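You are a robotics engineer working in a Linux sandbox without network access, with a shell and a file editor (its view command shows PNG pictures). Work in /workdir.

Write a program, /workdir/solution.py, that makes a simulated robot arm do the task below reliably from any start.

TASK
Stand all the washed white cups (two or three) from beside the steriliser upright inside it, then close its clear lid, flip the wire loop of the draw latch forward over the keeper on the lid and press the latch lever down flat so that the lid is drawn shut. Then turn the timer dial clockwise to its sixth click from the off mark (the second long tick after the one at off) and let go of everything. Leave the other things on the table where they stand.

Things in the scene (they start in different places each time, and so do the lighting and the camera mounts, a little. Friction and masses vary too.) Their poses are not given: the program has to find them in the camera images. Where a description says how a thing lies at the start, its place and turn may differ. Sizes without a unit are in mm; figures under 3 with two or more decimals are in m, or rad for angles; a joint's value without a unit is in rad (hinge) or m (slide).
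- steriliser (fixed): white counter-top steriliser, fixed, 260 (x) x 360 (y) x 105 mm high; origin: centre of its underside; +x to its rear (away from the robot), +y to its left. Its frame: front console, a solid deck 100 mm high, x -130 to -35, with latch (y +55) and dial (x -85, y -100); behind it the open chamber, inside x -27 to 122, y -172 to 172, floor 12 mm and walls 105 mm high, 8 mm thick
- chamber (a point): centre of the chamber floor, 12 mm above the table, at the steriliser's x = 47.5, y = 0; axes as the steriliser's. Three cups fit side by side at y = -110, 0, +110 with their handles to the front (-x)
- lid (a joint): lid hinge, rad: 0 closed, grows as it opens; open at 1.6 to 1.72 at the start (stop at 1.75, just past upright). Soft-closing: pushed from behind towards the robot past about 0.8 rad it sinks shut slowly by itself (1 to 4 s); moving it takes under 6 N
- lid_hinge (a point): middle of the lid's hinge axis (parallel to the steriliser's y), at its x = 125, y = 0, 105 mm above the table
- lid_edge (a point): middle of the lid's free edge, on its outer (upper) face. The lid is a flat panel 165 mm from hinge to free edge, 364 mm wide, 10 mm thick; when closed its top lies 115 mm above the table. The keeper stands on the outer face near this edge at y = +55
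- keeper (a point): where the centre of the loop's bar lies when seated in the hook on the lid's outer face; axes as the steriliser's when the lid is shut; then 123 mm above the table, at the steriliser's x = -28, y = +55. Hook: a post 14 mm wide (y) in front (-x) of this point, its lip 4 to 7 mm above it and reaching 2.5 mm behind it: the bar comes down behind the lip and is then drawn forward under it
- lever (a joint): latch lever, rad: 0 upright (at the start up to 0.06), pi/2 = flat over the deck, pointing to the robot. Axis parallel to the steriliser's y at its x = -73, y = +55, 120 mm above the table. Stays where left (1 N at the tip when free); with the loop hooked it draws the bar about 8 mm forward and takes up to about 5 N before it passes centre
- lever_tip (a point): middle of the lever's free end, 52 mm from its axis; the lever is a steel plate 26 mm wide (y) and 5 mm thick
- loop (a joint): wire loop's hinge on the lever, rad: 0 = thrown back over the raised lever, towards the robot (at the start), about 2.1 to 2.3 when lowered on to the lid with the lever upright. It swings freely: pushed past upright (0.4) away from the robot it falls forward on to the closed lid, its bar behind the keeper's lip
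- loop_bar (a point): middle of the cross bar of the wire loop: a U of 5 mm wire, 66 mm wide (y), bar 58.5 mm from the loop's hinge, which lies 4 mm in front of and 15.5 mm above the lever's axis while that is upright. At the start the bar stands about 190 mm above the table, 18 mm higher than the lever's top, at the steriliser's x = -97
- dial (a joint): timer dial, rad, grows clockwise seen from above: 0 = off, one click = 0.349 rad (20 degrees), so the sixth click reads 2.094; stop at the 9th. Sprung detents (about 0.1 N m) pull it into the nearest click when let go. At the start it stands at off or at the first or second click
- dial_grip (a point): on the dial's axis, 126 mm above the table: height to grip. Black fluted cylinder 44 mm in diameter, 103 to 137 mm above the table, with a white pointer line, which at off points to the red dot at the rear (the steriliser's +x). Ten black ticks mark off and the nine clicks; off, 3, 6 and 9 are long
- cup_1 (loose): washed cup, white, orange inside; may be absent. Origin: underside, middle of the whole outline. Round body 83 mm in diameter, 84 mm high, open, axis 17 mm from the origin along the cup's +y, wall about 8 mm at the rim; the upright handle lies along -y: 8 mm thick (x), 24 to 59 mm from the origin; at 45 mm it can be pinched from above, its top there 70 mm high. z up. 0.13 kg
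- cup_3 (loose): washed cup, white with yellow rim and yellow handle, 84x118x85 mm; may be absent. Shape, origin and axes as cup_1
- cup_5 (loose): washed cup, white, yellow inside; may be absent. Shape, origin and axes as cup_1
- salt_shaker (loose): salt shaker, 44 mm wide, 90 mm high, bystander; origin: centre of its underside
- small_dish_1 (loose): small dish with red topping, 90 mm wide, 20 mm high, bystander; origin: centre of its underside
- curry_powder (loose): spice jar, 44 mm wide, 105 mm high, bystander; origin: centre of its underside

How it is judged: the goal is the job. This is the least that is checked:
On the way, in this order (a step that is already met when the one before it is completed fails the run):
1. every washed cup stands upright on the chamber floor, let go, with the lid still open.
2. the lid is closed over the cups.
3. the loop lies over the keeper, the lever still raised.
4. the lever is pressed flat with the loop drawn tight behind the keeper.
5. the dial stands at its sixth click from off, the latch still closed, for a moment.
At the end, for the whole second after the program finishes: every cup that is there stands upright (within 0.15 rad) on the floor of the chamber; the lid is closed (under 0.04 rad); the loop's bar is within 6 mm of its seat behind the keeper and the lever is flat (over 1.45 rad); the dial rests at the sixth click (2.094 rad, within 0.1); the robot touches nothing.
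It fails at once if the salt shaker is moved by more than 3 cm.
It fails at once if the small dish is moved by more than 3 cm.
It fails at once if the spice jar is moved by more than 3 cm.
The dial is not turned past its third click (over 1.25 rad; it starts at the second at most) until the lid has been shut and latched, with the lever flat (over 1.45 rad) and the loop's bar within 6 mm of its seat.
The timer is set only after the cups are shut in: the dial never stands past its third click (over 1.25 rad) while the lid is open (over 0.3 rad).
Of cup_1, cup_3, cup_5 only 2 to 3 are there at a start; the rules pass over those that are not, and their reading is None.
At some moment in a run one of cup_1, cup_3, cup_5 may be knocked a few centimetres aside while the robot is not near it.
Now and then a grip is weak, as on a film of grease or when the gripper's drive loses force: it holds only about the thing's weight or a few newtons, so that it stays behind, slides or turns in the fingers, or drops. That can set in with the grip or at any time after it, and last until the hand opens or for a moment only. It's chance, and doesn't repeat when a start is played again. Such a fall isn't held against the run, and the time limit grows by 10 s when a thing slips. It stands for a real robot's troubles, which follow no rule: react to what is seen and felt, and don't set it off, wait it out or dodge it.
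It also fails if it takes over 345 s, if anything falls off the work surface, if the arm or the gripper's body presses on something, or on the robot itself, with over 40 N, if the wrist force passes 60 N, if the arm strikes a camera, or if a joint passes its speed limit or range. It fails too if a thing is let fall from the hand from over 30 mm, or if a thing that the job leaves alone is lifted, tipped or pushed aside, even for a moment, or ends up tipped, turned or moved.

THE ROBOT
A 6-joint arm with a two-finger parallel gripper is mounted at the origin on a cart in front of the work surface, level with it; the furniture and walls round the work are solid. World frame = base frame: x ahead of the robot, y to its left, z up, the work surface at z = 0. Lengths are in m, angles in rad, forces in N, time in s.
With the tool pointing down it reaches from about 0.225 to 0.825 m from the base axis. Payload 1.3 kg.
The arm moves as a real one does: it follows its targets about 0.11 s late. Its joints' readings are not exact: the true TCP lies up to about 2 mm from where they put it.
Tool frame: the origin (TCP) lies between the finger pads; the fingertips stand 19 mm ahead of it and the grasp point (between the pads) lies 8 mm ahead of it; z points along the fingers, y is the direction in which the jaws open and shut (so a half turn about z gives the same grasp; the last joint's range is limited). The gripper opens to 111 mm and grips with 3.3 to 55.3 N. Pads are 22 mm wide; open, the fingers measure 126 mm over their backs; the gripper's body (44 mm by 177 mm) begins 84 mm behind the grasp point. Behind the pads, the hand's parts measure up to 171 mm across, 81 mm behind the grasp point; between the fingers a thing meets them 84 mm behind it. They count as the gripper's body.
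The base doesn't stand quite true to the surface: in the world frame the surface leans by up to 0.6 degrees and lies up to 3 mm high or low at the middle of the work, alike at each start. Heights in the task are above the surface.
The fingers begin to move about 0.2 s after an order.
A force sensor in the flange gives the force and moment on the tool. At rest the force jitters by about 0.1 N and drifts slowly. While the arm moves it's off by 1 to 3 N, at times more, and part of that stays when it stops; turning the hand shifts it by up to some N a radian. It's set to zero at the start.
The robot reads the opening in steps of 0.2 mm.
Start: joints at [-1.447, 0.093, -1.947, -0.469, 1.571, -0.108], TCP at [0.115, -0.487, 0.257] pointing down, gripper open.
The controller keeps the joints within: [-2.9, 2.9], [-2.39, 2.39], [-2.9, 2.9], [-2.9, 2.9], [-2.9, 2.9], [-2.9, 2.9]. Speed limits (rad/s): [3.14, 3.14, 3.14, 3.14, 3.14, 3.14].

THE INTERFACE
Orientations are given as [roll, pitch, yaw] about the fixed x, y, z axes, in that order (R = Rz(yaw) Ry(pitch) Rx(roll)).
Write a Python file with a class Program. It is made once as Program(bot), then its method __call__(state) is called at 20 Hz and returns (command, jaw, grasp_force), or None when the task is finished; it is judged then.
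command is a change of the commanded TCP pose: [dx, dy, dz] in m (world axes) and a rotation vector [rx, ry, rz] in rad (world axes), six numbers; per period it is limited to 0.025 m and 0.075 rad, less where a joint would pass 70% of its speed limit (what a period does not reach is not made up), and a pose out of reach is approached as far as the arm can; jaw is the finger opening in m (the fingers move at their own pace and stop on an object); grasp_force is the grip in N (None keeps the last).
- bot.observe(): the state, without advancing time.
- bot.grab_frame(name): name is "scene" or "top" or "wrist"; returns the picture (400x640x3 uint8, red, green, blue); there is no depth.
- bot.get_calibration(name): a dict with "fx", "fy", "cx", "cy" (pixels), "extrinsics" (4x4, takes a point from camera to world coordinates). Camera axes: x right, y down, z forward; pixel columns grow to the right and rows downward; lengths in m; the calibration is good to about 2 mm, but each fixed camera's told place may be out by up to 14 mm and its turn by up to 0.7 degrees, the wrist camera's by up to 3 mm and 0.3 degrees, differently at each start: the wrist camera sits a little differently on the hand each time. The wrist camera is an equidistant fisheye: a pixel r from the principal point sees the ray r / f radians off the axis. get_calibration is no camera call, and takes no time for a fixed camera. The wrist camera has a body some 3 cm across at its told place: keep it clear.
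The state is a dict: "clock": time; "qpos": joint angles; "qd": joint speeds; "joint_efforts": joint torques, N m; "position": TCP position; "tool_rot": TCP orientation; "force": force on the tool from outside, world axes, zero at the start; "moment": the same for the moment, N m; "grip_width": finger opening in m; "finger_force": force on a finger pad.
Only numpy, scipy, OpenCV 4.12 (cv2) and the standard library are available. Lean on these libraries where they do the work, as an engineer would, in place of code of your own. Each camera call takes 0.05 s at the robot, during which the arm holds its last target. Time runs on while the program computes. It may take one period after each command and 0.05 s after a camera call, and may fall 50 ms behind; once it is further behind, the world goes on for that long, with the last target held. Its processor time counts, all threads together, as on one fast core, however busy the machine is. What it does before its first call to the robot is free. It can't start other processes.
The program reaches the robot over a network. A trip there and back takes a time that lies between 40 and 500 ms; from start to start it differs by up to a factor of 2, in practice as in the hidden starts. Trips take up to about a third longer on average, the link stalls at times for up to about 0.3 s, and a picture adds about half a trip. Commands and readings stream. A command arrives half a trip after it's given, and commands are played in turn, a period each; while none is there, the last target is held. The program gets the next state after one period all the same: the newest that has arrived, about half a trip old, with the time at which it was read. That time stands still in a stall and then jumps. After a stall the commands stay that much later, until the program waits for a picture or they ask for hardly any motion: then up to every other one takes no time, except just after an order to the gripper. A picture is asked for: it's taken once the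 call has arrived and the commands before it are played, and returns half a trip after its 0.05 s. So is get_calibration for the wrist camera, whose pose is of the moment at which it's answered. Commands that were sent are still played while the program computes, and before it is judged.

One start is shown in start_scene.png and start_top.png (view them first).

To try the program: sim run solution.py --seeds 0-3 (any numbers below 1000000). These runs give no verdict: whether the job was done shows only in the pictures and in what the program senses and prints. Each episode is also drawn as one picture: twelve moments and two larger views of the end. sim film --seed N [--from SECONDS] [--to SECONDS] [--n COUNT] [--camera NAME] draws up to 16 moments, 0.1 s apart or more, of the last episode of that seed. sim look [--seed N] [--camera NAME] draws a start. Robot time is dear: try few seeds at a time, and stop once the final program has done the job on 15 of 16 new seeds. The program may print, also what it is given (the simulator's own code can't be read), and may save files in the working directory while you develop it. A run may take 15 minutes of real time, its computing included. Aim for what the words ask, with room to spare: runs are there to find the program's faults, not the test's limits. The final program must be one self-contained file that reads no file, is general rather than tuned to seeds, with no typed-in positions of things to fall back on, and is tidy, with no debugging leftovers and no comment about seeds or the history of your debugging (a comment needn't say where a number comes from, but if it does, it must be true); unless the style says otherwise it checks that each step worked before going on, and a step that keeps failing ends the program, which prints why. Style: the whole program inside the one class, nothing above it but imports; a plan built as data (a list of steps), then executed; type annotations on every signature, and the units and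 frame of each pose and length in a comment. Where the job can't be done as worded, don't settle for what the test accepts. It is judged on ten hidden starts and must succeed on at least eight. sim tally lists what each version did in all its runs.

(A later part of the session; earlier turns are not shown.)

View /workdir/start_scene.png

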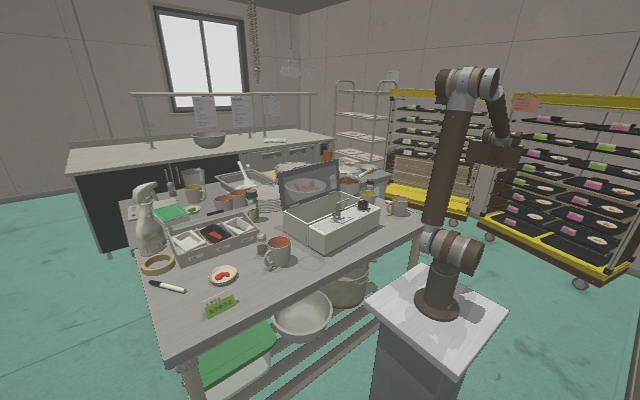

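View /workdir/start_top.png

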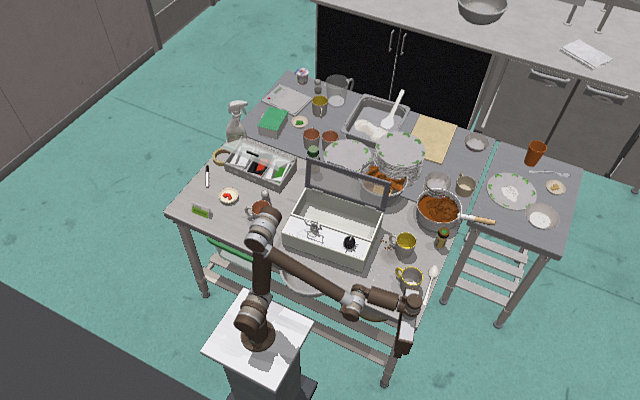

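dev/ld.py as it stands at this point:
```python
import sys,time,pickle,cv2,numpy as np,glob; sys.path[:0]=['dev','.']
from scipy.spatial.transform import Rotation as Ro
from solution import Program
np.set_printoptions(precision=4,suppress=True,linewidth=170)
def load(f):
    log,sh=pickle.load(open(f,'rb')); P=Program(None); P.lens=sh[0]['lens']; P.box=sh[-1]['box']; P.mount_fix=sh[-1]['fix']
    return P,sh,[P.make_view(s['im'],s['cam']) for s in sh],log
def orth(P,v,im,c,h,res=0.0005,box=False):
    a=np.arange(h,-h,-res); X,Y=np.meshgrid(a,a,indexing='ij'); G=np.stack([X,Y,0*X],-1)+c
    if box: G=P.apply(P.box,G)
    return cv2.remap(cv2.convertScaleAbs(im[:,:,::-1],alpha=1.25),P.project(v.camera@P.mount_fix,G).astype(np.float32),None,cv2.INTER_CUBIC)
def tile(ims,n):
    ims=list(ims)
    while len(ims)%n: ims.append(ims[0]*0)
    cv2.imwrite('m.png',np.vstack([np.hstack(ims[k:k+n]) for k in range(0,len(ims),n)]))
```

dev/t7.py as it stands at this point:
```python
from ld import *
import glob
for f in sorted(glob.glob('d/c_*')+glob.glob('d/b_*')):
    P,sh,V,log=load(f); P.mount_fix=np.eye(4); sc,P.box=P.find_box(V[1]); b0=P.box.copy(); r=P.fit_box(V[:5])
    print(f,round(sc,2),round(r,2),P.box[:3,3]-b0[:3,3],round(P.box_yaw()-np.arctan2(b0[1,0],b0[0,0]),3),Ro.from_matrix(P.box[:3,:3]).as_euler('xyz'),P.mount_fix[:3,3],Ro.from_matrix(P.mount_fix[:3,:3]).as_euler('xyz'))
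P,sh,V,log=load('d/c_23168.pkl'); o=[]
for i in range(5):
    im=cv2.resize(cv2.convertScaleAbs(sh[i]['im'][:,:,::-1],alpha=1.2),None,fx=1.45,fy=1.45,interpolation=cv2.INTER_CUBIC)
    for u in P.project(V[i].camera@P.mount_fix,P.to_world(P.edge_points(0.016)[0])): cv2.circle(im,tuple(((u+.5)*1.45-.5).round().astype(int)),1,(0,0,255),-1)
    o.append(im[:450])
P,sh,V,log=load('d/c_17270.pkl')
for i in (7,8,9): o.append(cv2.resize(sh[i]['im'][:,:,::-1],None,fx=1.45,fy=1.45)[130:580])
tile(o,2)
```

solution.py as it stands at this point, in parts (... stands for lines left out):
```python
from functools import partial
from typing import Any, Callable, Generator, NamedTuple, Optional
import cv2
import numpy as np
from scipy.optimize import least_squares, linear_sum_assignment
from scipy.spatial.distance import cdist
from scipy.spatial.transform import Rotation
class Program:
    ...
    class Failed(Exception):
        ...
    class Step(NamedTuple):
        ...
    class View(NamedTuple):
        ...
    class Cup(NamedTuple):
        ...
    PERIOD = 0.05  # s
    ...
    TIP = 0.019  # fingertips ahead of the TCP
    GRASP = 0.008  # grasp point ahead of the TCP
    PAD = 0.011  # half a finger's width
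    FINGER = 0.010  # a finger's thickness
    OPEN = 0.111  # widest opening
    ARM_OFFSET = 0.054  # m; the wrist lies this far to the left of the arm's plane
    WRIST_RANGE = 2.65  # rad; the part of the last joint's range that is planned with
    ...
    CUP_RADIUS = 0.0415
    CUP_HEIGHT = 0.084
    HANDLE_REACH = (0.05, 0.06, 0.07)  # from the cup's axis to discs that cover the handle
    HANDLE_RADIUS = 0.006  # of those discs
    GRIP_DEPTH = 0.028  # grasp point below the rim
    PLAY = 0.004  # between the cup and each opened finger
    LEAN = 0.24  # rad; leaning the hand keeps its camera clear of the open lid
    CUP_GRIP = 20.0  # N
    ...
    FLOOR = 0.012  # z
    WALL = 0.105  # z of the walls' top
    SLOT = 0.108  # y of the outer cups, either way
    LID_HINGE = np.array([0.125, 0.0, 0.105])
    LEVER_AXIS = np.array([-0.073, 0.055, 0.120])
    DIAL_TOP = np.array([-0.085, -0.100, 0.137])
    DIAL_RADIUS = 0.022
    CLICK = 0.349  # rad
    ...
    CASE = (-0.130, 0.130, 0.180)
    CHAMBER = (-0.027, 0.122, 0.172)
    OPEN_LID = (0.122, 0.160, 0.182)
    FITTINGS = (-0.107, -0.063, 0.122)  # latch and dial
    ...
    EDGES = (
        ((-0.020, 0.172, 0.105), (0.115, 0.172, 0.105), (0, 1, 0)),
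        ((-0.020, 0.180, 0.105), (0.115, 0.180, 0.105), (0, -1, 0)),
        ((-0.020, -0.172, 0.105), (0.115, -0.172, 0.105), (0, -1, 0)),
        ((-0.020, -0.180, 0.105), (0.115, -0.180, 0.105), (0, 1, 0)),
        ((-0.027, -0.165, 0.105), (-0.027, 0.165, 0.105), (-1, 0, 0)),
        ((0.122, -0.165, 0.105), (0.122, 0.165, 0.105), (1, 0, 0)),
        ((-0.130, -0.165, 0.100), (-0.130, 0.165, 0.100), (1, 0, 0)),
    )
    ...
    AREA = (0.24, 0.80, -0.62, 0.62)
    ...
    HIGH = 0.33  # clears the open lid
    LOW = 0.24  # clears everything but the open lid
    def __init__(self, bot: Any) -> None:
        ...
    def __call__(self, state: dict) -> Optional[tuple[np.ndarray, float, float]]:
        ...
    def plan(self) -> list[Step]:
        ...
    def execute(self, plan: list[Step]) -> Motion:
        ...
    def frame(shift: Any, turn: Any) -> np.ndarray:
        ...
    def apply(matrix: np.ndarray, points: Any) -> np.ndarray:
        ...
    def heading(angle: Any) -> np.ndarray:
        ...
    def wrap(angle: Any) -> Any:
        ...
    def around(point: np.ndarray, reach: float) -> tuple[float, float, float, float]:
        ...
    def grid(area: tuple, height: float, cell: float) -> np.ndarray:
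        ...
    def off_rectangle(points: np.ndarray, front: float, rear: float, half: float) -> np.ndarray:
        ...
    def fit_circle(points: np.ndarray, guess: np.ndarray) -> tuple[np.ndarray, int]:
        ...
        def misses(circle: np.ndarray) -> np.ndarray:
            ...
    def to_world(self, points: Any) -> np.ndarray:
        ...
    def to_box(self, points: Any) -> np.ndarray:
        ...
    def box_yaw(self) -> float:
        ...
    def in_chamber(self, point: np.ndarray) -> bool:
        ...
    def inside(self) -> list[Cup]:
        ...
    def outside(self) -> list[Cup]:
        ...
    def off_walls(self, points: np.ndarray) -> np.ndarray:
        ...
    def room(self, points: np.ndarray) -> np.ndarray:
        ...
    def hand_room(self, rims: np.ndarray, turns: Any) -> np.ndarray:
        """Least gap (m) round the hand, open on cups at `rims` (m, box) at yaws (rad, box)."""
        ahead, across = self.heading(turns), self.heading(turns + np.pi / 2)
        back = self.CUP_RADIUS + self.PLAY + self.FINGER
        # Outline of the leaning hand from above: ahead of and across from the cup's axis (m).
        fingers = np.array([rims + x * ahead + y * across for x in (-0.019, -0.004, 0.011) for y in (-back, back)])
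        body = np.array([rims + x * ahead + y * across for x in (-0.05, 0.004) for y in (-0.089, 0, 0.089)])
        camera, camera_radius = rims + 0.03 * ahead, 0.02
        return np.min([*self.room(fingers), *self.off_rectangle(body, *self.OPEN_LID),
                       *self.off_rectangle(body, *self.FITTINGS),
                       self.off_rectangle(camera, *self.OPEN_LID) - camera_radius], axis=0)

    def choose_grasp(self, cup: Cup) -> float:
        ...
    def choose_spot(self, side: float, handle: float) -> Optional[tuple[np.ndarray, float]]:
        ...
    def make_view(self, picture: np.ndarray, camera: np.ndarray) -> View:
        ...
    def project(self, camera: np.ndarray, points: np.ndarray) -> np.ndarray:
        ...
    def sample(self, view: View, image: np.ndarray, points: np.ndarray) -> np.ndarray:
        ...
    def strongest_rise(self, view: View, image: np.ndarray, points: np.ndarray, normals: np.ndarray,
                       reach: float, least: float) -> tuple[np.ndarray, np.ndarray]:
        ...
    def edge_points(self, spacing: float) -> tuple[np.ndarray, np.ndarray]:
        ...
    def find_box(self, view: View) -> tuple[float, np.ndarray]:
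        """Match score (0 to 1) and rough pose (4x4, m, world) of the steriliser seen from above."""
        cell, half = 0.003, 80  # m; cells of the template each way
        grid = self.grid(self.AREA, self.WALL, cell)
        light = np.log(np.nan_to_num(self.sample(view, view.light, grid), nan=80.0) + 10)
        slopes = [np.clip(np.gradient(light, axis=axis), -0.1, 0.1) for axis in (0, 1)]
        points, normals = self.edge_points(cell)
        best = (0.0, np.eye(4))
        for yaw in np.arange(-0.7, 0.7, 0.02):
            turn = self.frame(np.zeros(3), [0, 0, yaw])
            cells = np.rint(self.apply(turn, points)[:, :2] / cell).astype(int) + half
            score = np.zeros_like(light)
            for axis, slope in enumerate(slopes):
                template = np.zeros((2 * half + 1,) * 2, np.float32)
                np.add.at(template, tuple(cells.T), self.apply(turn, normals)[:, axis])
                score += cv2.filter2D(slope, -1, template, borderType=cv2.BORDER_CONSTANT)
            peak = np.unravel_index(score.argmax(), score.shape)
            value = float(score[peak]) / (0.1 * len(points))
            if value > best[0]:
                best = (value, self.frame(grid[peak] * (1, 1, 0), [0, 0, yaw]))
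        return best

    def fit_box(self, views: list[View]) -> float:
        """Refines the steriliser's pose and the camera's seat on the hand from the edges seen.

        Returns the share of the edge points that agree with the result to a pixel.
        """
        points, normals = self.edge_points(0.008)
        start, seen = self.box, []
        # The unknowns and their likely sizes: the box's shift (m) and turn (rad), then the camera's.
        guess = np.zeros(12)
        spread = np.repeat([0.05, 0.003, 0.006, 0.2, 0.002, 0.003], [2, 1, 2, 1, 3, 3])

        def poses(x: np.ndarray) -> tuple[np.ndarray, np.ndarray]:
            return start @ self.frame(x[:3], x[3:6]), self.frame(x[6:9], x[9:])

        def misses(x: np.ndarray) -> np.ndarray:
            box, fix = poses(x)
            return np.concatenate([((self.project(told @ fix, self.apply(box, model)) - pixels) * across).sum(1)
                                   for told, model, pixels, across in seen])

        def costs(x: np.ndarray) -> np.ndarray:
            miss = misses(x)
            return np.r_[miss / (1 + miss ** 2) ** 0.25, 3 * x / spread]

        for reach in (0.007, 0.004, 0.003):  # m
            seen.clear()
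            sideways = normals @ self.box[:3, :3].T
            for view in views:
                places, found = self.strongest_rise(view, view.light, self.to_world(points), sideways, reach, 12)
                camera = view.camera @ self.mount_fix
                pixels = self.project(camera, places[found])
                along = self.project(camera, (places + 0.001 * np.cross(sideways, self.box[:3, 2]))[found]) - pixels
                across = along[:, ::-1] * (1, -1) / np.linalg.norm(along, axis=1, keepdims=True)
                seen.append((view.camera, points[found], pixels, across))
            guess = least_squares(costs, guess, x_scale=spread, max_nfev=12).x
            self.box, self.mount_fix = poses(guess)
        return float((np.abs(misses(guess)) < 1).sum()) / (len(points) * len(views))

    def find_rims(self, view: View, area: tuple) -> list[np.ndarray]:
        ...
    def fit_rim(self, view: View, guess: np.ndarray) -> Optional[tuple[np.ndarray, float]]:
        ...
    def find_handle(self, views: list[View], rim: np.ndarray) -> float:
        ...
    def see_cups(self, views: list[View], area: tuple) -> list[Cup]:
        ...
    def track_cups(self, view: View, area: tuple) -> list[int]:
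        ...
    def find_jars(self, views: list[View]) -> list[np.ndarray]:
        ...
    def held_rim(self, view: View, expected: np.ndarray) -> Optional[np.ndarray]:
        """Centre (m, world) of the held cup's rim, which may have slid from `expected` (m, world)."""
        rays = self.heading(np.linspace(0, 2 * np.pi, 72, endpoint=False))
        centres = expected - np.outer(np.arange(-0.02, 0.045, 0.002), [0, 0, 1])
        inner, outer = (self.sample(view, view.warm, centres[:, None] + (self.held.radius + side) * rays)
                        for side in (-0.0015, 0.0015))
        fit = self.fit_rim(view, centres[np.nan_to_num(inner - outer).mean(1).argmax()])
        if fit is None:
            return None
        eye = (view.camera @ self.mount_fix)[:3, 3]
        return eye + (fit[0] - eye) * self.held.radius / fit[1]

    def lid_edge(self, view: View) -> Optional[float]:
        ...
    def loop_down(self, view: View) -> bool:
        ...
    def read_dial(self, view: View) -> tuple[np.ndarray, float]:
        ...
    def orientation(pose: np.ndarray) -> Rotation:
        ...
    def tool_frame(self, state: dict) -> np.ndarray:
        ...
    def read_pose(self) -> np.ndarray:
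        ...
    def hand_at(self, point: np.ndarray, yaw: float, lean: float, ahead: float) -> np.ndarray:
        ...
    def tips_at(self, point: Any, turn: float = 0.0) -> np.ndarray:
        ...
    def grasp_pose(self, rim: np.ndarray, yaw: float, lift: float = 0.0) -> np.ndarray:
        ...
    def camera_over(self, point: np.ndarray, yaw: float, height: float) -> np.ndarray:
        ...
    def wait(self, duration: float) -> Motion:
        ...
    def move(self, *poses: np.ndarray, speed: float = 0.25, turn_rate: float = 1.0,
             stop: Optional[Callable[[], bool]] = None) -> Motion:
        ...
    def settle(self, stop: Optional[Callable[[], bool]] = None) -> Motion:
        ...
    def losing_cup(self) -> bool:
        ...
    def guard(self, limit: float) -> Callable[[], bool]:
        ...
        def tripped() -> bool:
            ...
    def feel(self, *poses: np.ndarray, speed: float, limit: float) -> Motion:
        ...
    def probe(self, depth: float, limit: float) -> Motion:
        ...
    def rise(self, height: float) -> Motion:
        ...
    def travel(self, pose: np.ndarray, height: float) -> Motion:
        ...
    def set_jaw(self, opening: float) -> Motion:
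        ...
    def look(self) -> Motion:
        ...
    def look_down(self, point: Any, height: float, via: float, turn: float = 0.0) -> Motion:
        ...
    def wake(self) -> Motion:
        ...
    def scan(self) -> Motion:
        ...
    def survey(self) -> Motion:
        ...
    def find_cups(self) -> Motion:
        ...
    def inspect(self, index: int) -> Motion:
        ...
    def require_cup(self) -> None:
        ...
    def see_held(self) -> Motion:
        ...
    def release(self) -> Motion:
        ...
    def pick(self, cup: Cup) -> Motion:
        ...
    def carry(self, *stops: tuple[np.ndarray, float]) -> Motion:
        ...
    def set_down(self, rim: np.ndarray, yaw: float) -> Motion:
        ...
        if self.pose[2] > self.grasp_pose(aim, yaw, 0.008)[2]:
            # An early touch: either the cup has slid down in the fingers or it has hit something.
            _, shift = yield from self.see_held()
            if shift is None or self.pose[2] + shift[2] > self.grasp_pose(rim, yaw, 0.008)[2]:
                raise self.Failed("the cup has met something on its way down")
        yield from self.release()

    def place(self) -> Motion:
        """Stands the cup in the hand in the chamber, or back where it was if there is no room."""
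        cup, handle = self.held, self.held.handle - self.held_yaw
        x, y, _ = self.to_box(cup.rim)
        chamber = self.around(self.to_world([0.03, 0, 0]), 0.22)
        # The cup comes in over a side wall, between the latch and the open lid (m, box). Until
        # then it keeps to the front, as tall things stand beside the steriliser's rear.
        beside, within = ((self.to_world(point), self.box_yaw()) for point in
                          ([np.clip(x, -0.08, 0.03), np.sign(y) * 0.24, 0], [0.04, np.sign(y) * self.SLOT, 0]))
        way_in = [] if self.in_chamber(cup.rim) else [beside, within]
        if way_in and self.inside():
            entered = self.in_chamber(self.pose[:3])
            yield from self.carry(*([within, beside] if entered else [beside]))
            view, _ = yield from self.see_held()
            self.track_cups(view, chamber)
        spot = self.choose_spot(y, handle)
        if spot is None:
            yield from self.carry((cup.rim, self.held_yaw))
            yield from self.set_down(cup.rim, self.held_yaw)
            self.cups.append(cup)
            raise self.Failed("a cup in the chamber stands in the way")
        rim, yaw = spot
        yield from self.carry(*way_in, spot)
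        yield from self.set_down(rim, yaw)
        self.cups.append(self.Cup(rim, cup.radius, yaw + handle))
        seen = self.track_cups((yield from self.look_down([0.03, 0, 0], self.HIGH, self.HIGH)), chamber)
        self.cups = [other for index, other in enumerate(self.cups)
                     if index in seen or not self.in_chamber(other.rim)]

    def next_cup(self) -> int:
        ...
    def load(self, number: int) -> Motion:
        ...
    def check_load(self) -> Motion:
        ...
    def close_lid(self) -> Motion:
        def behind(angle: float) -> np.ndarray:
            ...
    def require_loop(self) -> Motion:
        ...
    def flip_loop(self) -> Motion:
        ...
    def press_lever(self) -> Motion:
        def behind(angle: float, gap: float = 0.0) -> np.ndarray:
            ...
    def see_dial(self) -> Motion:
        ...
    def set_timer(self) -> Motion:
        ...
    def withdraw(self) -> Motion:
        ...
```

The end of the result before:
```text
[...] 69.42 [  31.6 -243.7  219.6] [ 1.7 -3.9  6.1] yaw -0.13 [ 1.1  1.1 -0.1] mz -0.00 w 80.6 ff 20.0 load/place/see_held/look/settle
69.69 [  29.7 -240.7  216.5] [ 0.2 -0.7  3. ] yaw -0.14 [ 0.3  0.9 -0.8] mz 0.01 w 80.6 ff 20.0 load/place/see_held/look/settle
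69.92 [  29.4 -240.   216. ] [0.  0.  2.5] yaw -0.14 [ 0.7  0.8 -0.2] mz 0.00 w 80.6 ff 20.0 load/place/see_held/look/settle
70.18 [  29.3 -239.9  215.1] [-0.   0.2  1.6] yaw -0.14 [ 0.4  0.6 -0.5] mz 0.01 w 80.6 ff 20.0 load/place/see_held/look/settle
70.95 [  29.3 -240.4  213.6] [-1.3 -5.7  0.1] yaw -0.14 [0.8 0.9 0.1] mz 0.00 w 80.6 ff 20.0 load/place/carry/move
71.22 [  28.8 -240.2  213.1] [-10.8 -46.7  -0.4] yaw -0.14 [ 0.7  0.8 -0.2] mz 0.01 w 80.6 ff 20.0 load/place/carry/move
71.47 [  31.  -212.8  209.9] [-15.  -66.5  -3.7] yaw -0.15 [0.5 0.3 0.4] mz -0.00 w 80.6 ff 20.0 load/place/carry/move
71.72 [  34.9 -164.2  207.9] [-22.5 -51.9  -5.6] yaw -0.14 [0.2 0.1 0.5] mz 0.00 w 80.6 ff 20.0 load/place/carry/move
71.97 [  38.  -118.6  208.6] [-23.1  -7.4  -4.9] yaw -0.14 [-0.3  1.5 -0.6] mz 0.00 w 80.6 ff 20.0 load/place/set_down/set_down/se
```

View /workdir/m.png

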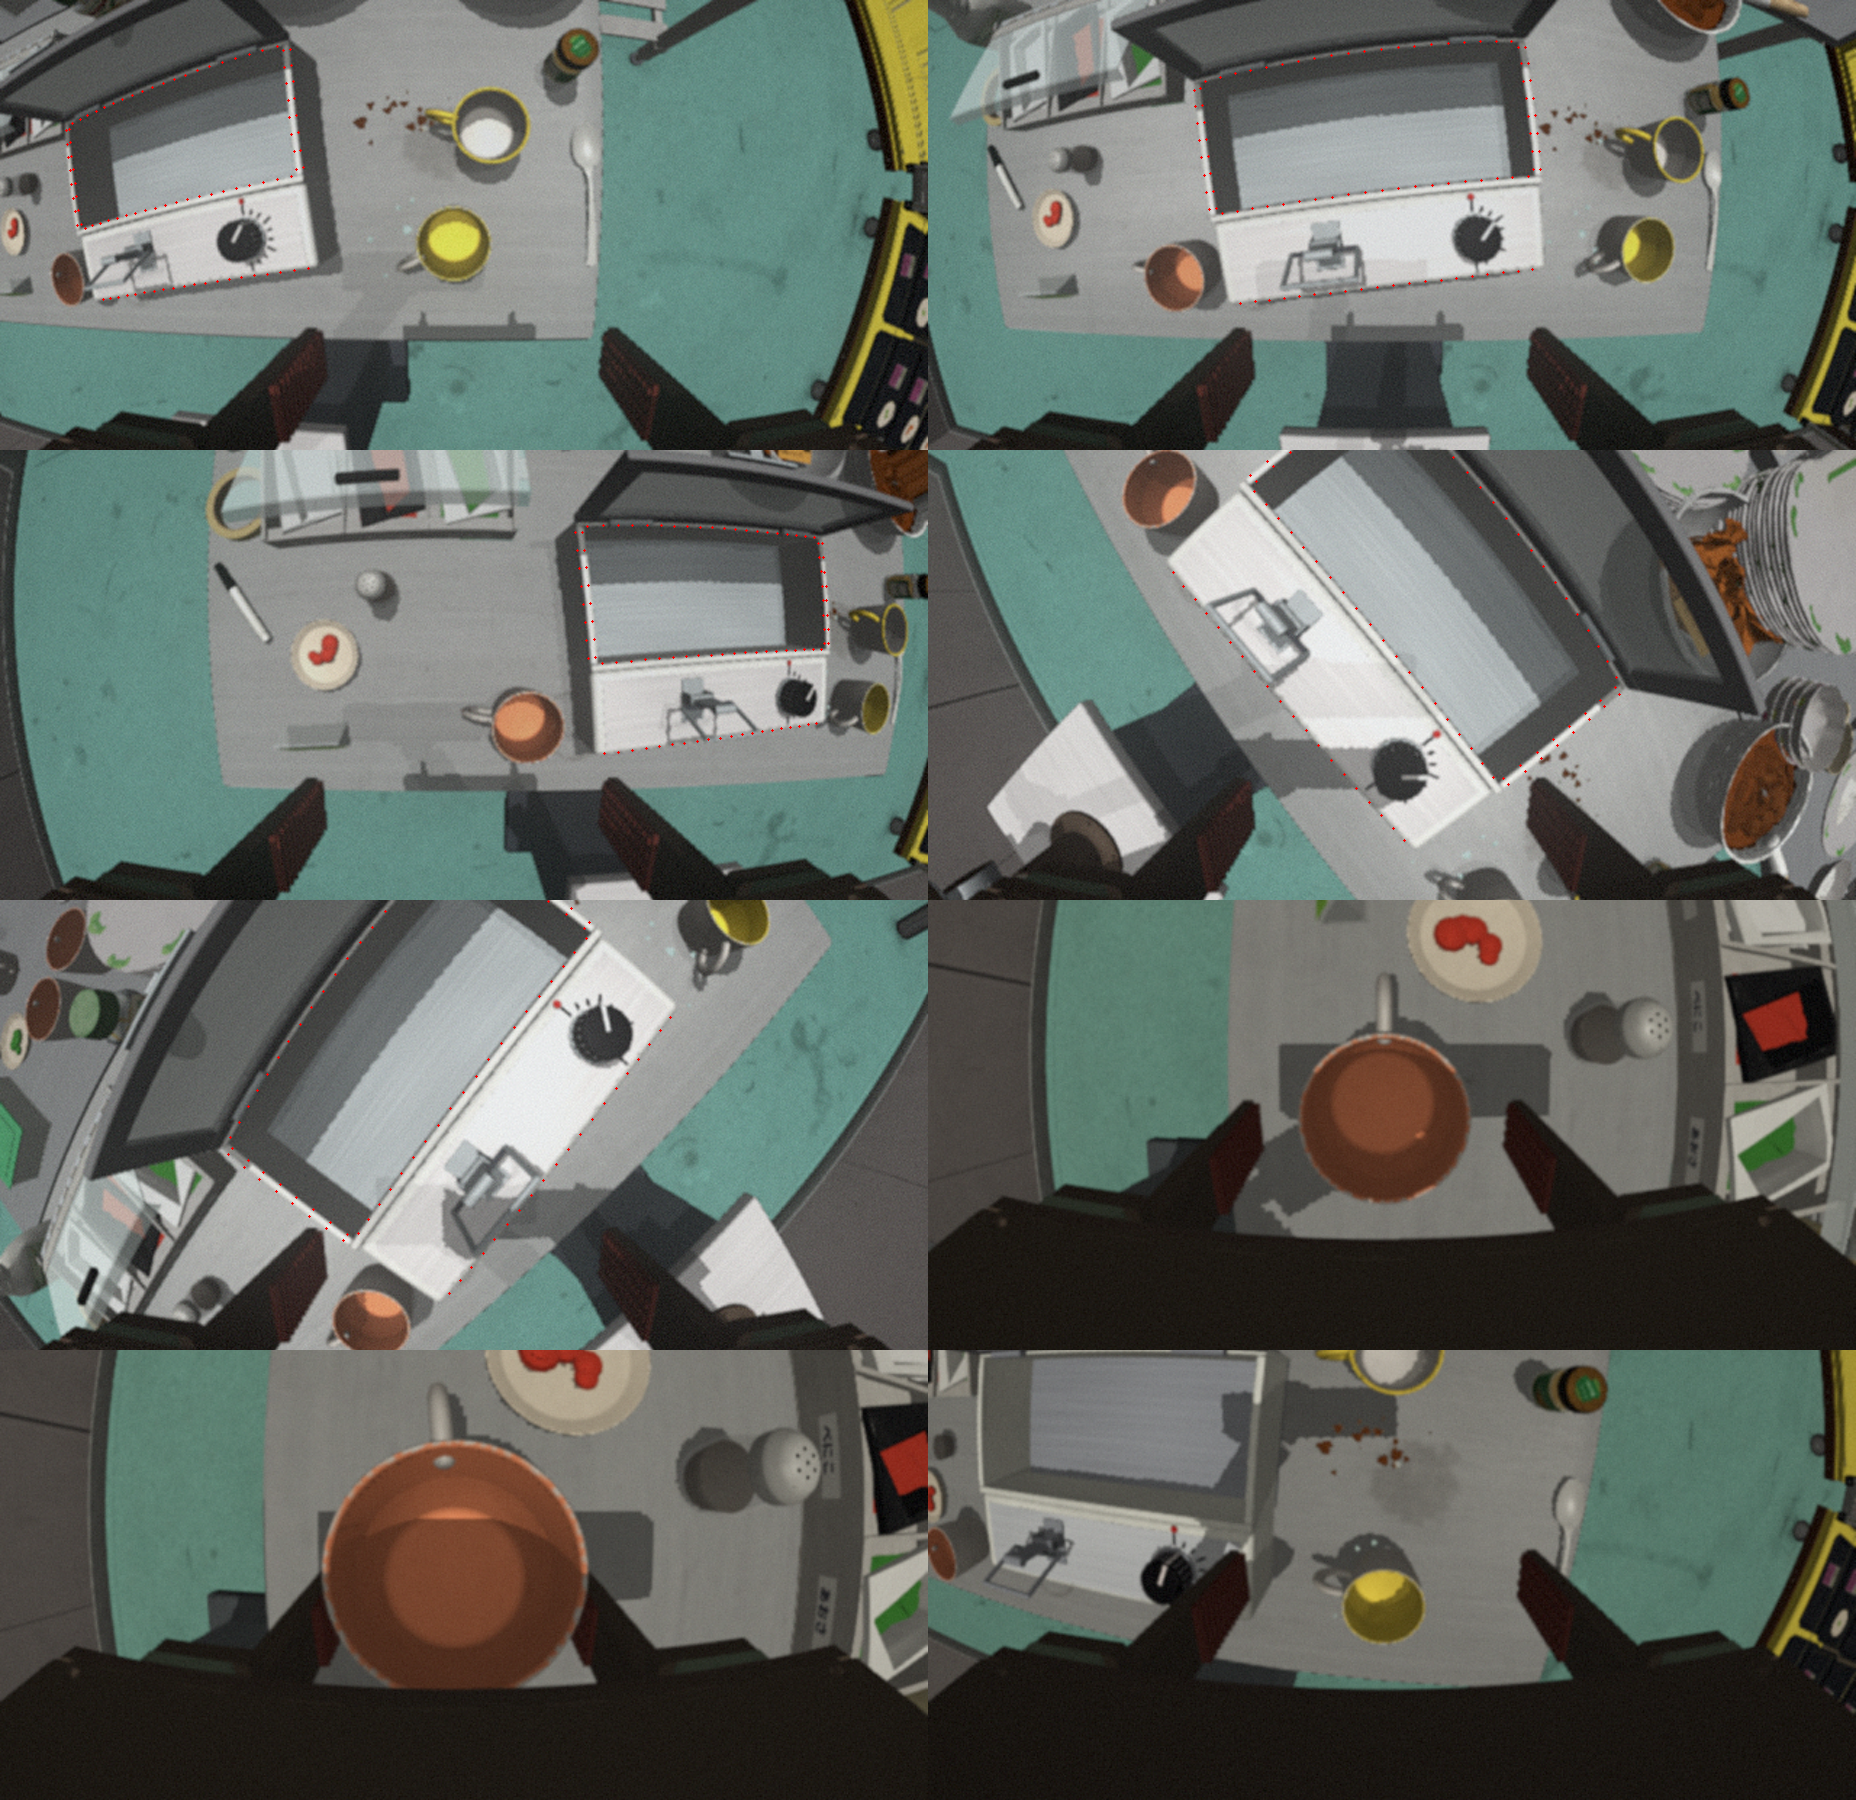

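```bash
cd /workdir; python3 - <<'E'
s=open('solution.py').read()
def rep(a,b):
    global s
    assert s.count(a)==1, a
    s=s.replace(a,b)
rep("slopes = [np.clip(np.gradient(light, axis=axis), -0.1, 0.1) for axis in (0, 1)]","slopes = [np.tanh(np.gradient(cv2.GaussianBlur(light, (0, 0), 0.7), axis=axis) / 0.2) for axis in (0, 1)]")
rep("value = float(score[peak]) / (0.1 * len(points))","value = float(score[peak]) / len(points)")
rep("for reach in (0.007, 0.004, 0.003):  # m\n            seen.clear()","for reach in (0.012, 0.008, 0.005, 0.003):  # m\n            seen.clear()")
rep('''        centres = expected - np.outer(np.arange(-0.02, 0.045, 0.002), [0, 0, 1])
''','''        ahead, up = np.mgrid[-0.024:0.025:0.002, -0.044:0.021:0.002].reshape(2, -1)  # m
        centres = expected + np.outer(ahead, self.heading(self.pose[3])) + np.outer(up, [0, 0, 1])
''')
rep('''        return np.min([*self.room(fingers), *self.off_rectangle(body, *self.OPEN_LID),
                       *self.off_rectangle(body, *self.FITTINGS),
                       self.off_rectangle(camera, *self.OPEN_LID) - camera_radius], axis=0)
''','''        # The arm's last link runs from above the hand towards the base, below the lid's top.
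        wrist, base = rims - 0.05 * ahead, self.to_box(np.zeros(3))
        link, link_radius = np.array([wrist + share * (base - wrist) for share in (0, 0.06, 0.12, 0.2)]), 0.04
        return np.min([*self.room(fingers), *self.off_rectangle(body, *self.OPEN_LID),
                       *self.off_rectangle(body, *self.FITTINGS),
                       *(self.off_rectangle(link, *self.OPEN_LID) - link_radius),
                       self.off_rectangle(camera, *self.OPEN_LID) - camera_radius], axis=0)
''')
a=s.index("    def place(self"); b=s.index("        self.cups.append(self.Cup(rim, cup.radius, yaw + handle))")
s=s[:a]+'''    def way_in(self) -> list[tuple[np.ndarray, float]]:
        """Places and hand yaws (m, rad, world) that take the held cup in over a side wall.

        The last is over the chamber and the one before it beside the wall. Outside, the way keeps
        to the front, as tall things stand beside the steriliser's rear.
        """
        x, y, _ = self.to_box(self.held.rim)
        side, square = np.sign(y), self.box_yaw()
        stops = [(np.clip(x, -0.08, 0.03), side * 0.24, square), (0.04, side * self.SLOT, square)]  # m, box
        if x > 0.03:
            # From beside the open lid, the cup first moves out until its handle can swing past.
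            wide = side * max(abs(y), 0.285)  # m, box y
            stops = [(x, wide, self.held_yaw), (0.03, side * 0.285, square)] + stops
        return [(self.to_world([x, y, 0]), yaw) for x, y, yaw in stops]

    def place(self) -> Motion:
        """Stands the cup in the hand in the chamber, or back where it was if there is no room."""
        cup, handle = self.held, self.held.handle - self.held_yaw
        chamber = self.around(self.to_world([0.03, 0, 0]), 0.22)
        way = [] if self.in_chamber(cup.rim) else self.way_in()
        # A cup that could not be set down is still over the chamber.
        ahead = way[:-3:-1] + way[-1:] if self.in_chamber(self.pose[:3]) else way
        if ahead and self.inside():
            # The cups inside may have been moved since they were last seen.
            yield from self.carry(*ahead[:-1])
            view, _ = yield from self.see_held()
            self.track_cups(view, chamber)
            ahead = ahead[-1:]
        spot = self.choose_spot(self.to_box(cup.rim)[1], handle)
        if spot is None:
            yield from self.carry(*reversed(way[:-1]), (cup.rim, self.held_yaw))
            yield from self.set_down(cup.rim, self.held_yaw)
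            self.cups.append(cup)
            raise self.Failed("a cup in the chamber stands in the way")
        rim, yaw = spot
        yield from self.carry(*ahead, spot)
        yield from self.set_down(rim, yaw)
'''+s[b:]
rep("way[:-3:-1] + way[-1:] if self.in_chamber(self.pose[:3]) else way","[way[-1], *way[-2:]] if way and self.in_chamber(self.pose[:3]) else way")
open('solution.py','w').write(s)
E
cat > dev/t8.py <<'E'
from ld import *
rng=np.random.default_rng(0)
for f in sorted(glob.glob('d/c_*')+glob.glob('d/b_*')+glob.glob('d/a_*')):
    P,sh,V,log=load(f); P.mount_fix=np.eye(4); sc,P.box=P.find_box(V[1]); b0=P.box.copy(); r=P.fit_box(V[:5]); b1=P.box.copy()
    e=Ro.from_matrix(P.box[:3,:3]).as_euler('xyz'); dial=[P.read_dial(v)[0][:2]-P.DIAL_TOP[:2] for v,s in zip(V[-1:],sh)]
    dev=[]
    for k in range(3):
        P.mount_fix=np.eye(4); P.box=b0@P.frame(rng.choice([-.005,.005],3)*(1,1,0),[0,0,rng.choice([-.015,.015])]); P.fit_box(V[:5]); dev.append(np.abs(P.box-b1)[:3,3].max())
    print(f,round(sc,2),round(r,2),b1[:3,3]-b0[:3,3],e,'dial',dial,np.array(dev))
P,sh,V,log=load('d/c_17270.pkl'); s=sh[8]; P.held=P.Cup(0,0.0402,0); P.pose=np.array([0,0,0,1.57,0])
ex=P.apply(P.tool_frame(s['st']),[0,0,P.GRASP])+(0,0,P.GRIP_DEPTH); t=time.time(); print(P.held_rim(V[8],ex)-ex,time.time()-t)
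E
python3 dev/t8.py
```

```text
d/a_57829.pkl 0.45 0.69 [ 0.0051  0.0004 -0.0039] [-0.0001 -0.0074  0.1042] dial [array([ 0.001 , -0.0021])] [0. 0. 0.]
d/a_59990.pkl 0.38 0.7 [ 0.0033 -0.0015 -0.0038] [ 0.     -0.0056 -0.0712] dial [array([0.0005, 0.0003])] [0. 0. 0.]
d/b_07016.pkl 0.47 0.64 [ 0.0011  0.0017 -0.0033] [ 0.0007 -0.0093 -0.035 ] dial [array([ 0.0011, -0.0007])] [0. 0. 0.]
d/b_22312.pkl 0.29 0.67 [ 0.0027 -0.0005 -0.0069] [ 0.0008 -0.0076  0.0376] dial [array([ 0.0013, -0.0005])] [0. 0. 0.]
d/b_23705.pkl 0.58 0.71 [ 0.0037  0.0023 -0.0043] [-0.     -0.0073 -0.1217] dial [array([ 0.0008, -0.0004])] [0.0001 0.     0.    ]
d/b_50040.pkl 0.44 0.81 [ 0.0006  0.0009 -0.0057] [-0.0004 -0.0052 -0.0623] dial [array([ 0.0009, -0.0001])] [0.0001 0.     0.0001]
d/b_67011.pkl 0.55 0.74 [ 0.0029 -0.0003 -0.004 ] [ 0.0013 -0.0062  0.0123] dial [array([0.0014, 0.0005])] [0.0001 0.0001 0.0001]
d/b_81131.pkl 0.56 0.78 [ 0.0022 -0.0005 -0.0035] [ 0.0017 -0.0057  0.0259] dial [array([ 0.0012, -0.0005])] [0. 0. 0.]
d/c_17270.pkl 0.48 0.77 [ 0.0047 -0.0013 -0.0053] [ 0.0007 -0.0058  0.0008] dial [array([ 0.0005, -0.0001])] [0.     0.0001 0.    ]
d/c_23168.pkl 0.3 0.64 [-0.0131  0.0013 -0.0036] [ 0.0017 -0.0075  0.1217] dial [array([ 0.0008, -0.0001])] [0.0001 0.0001 0.0001]
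d/c_23705.pkl 0.57 0.68 [ 0.0039  0.0021 -0.0045] [-0.0004 -0.0073 -0.1211] dial [array([ 0.0006, -0.0002])] [0. 0. 0.]
d/c_50040.pkl 0.44 0.8 [ 0.0007  0.0007 -0.0057] [-0.0009 -0.0054 -0.0625] dial [array([0.0009, 0.    ])] [0. 0. 0.]
d/c_63117.pkl 0.38 0.57 [ 0.0033  0.     -0.0047] [ 0.0008 -0.0073  0.0871] dial [array([0.0013, 0.0002])] [0.     0.0001 0.0001]
d/c_86688.pkl 0.42 0.79 [-0.0068  0.0056 -0.0047] [-0.0004 -0.0057 -0.1416] dial [array([0.0003, 0.0001])] [0.0009 0.0009 0.    ]
[0.0007 0.009  0.0057] 0.032857418060302734
```

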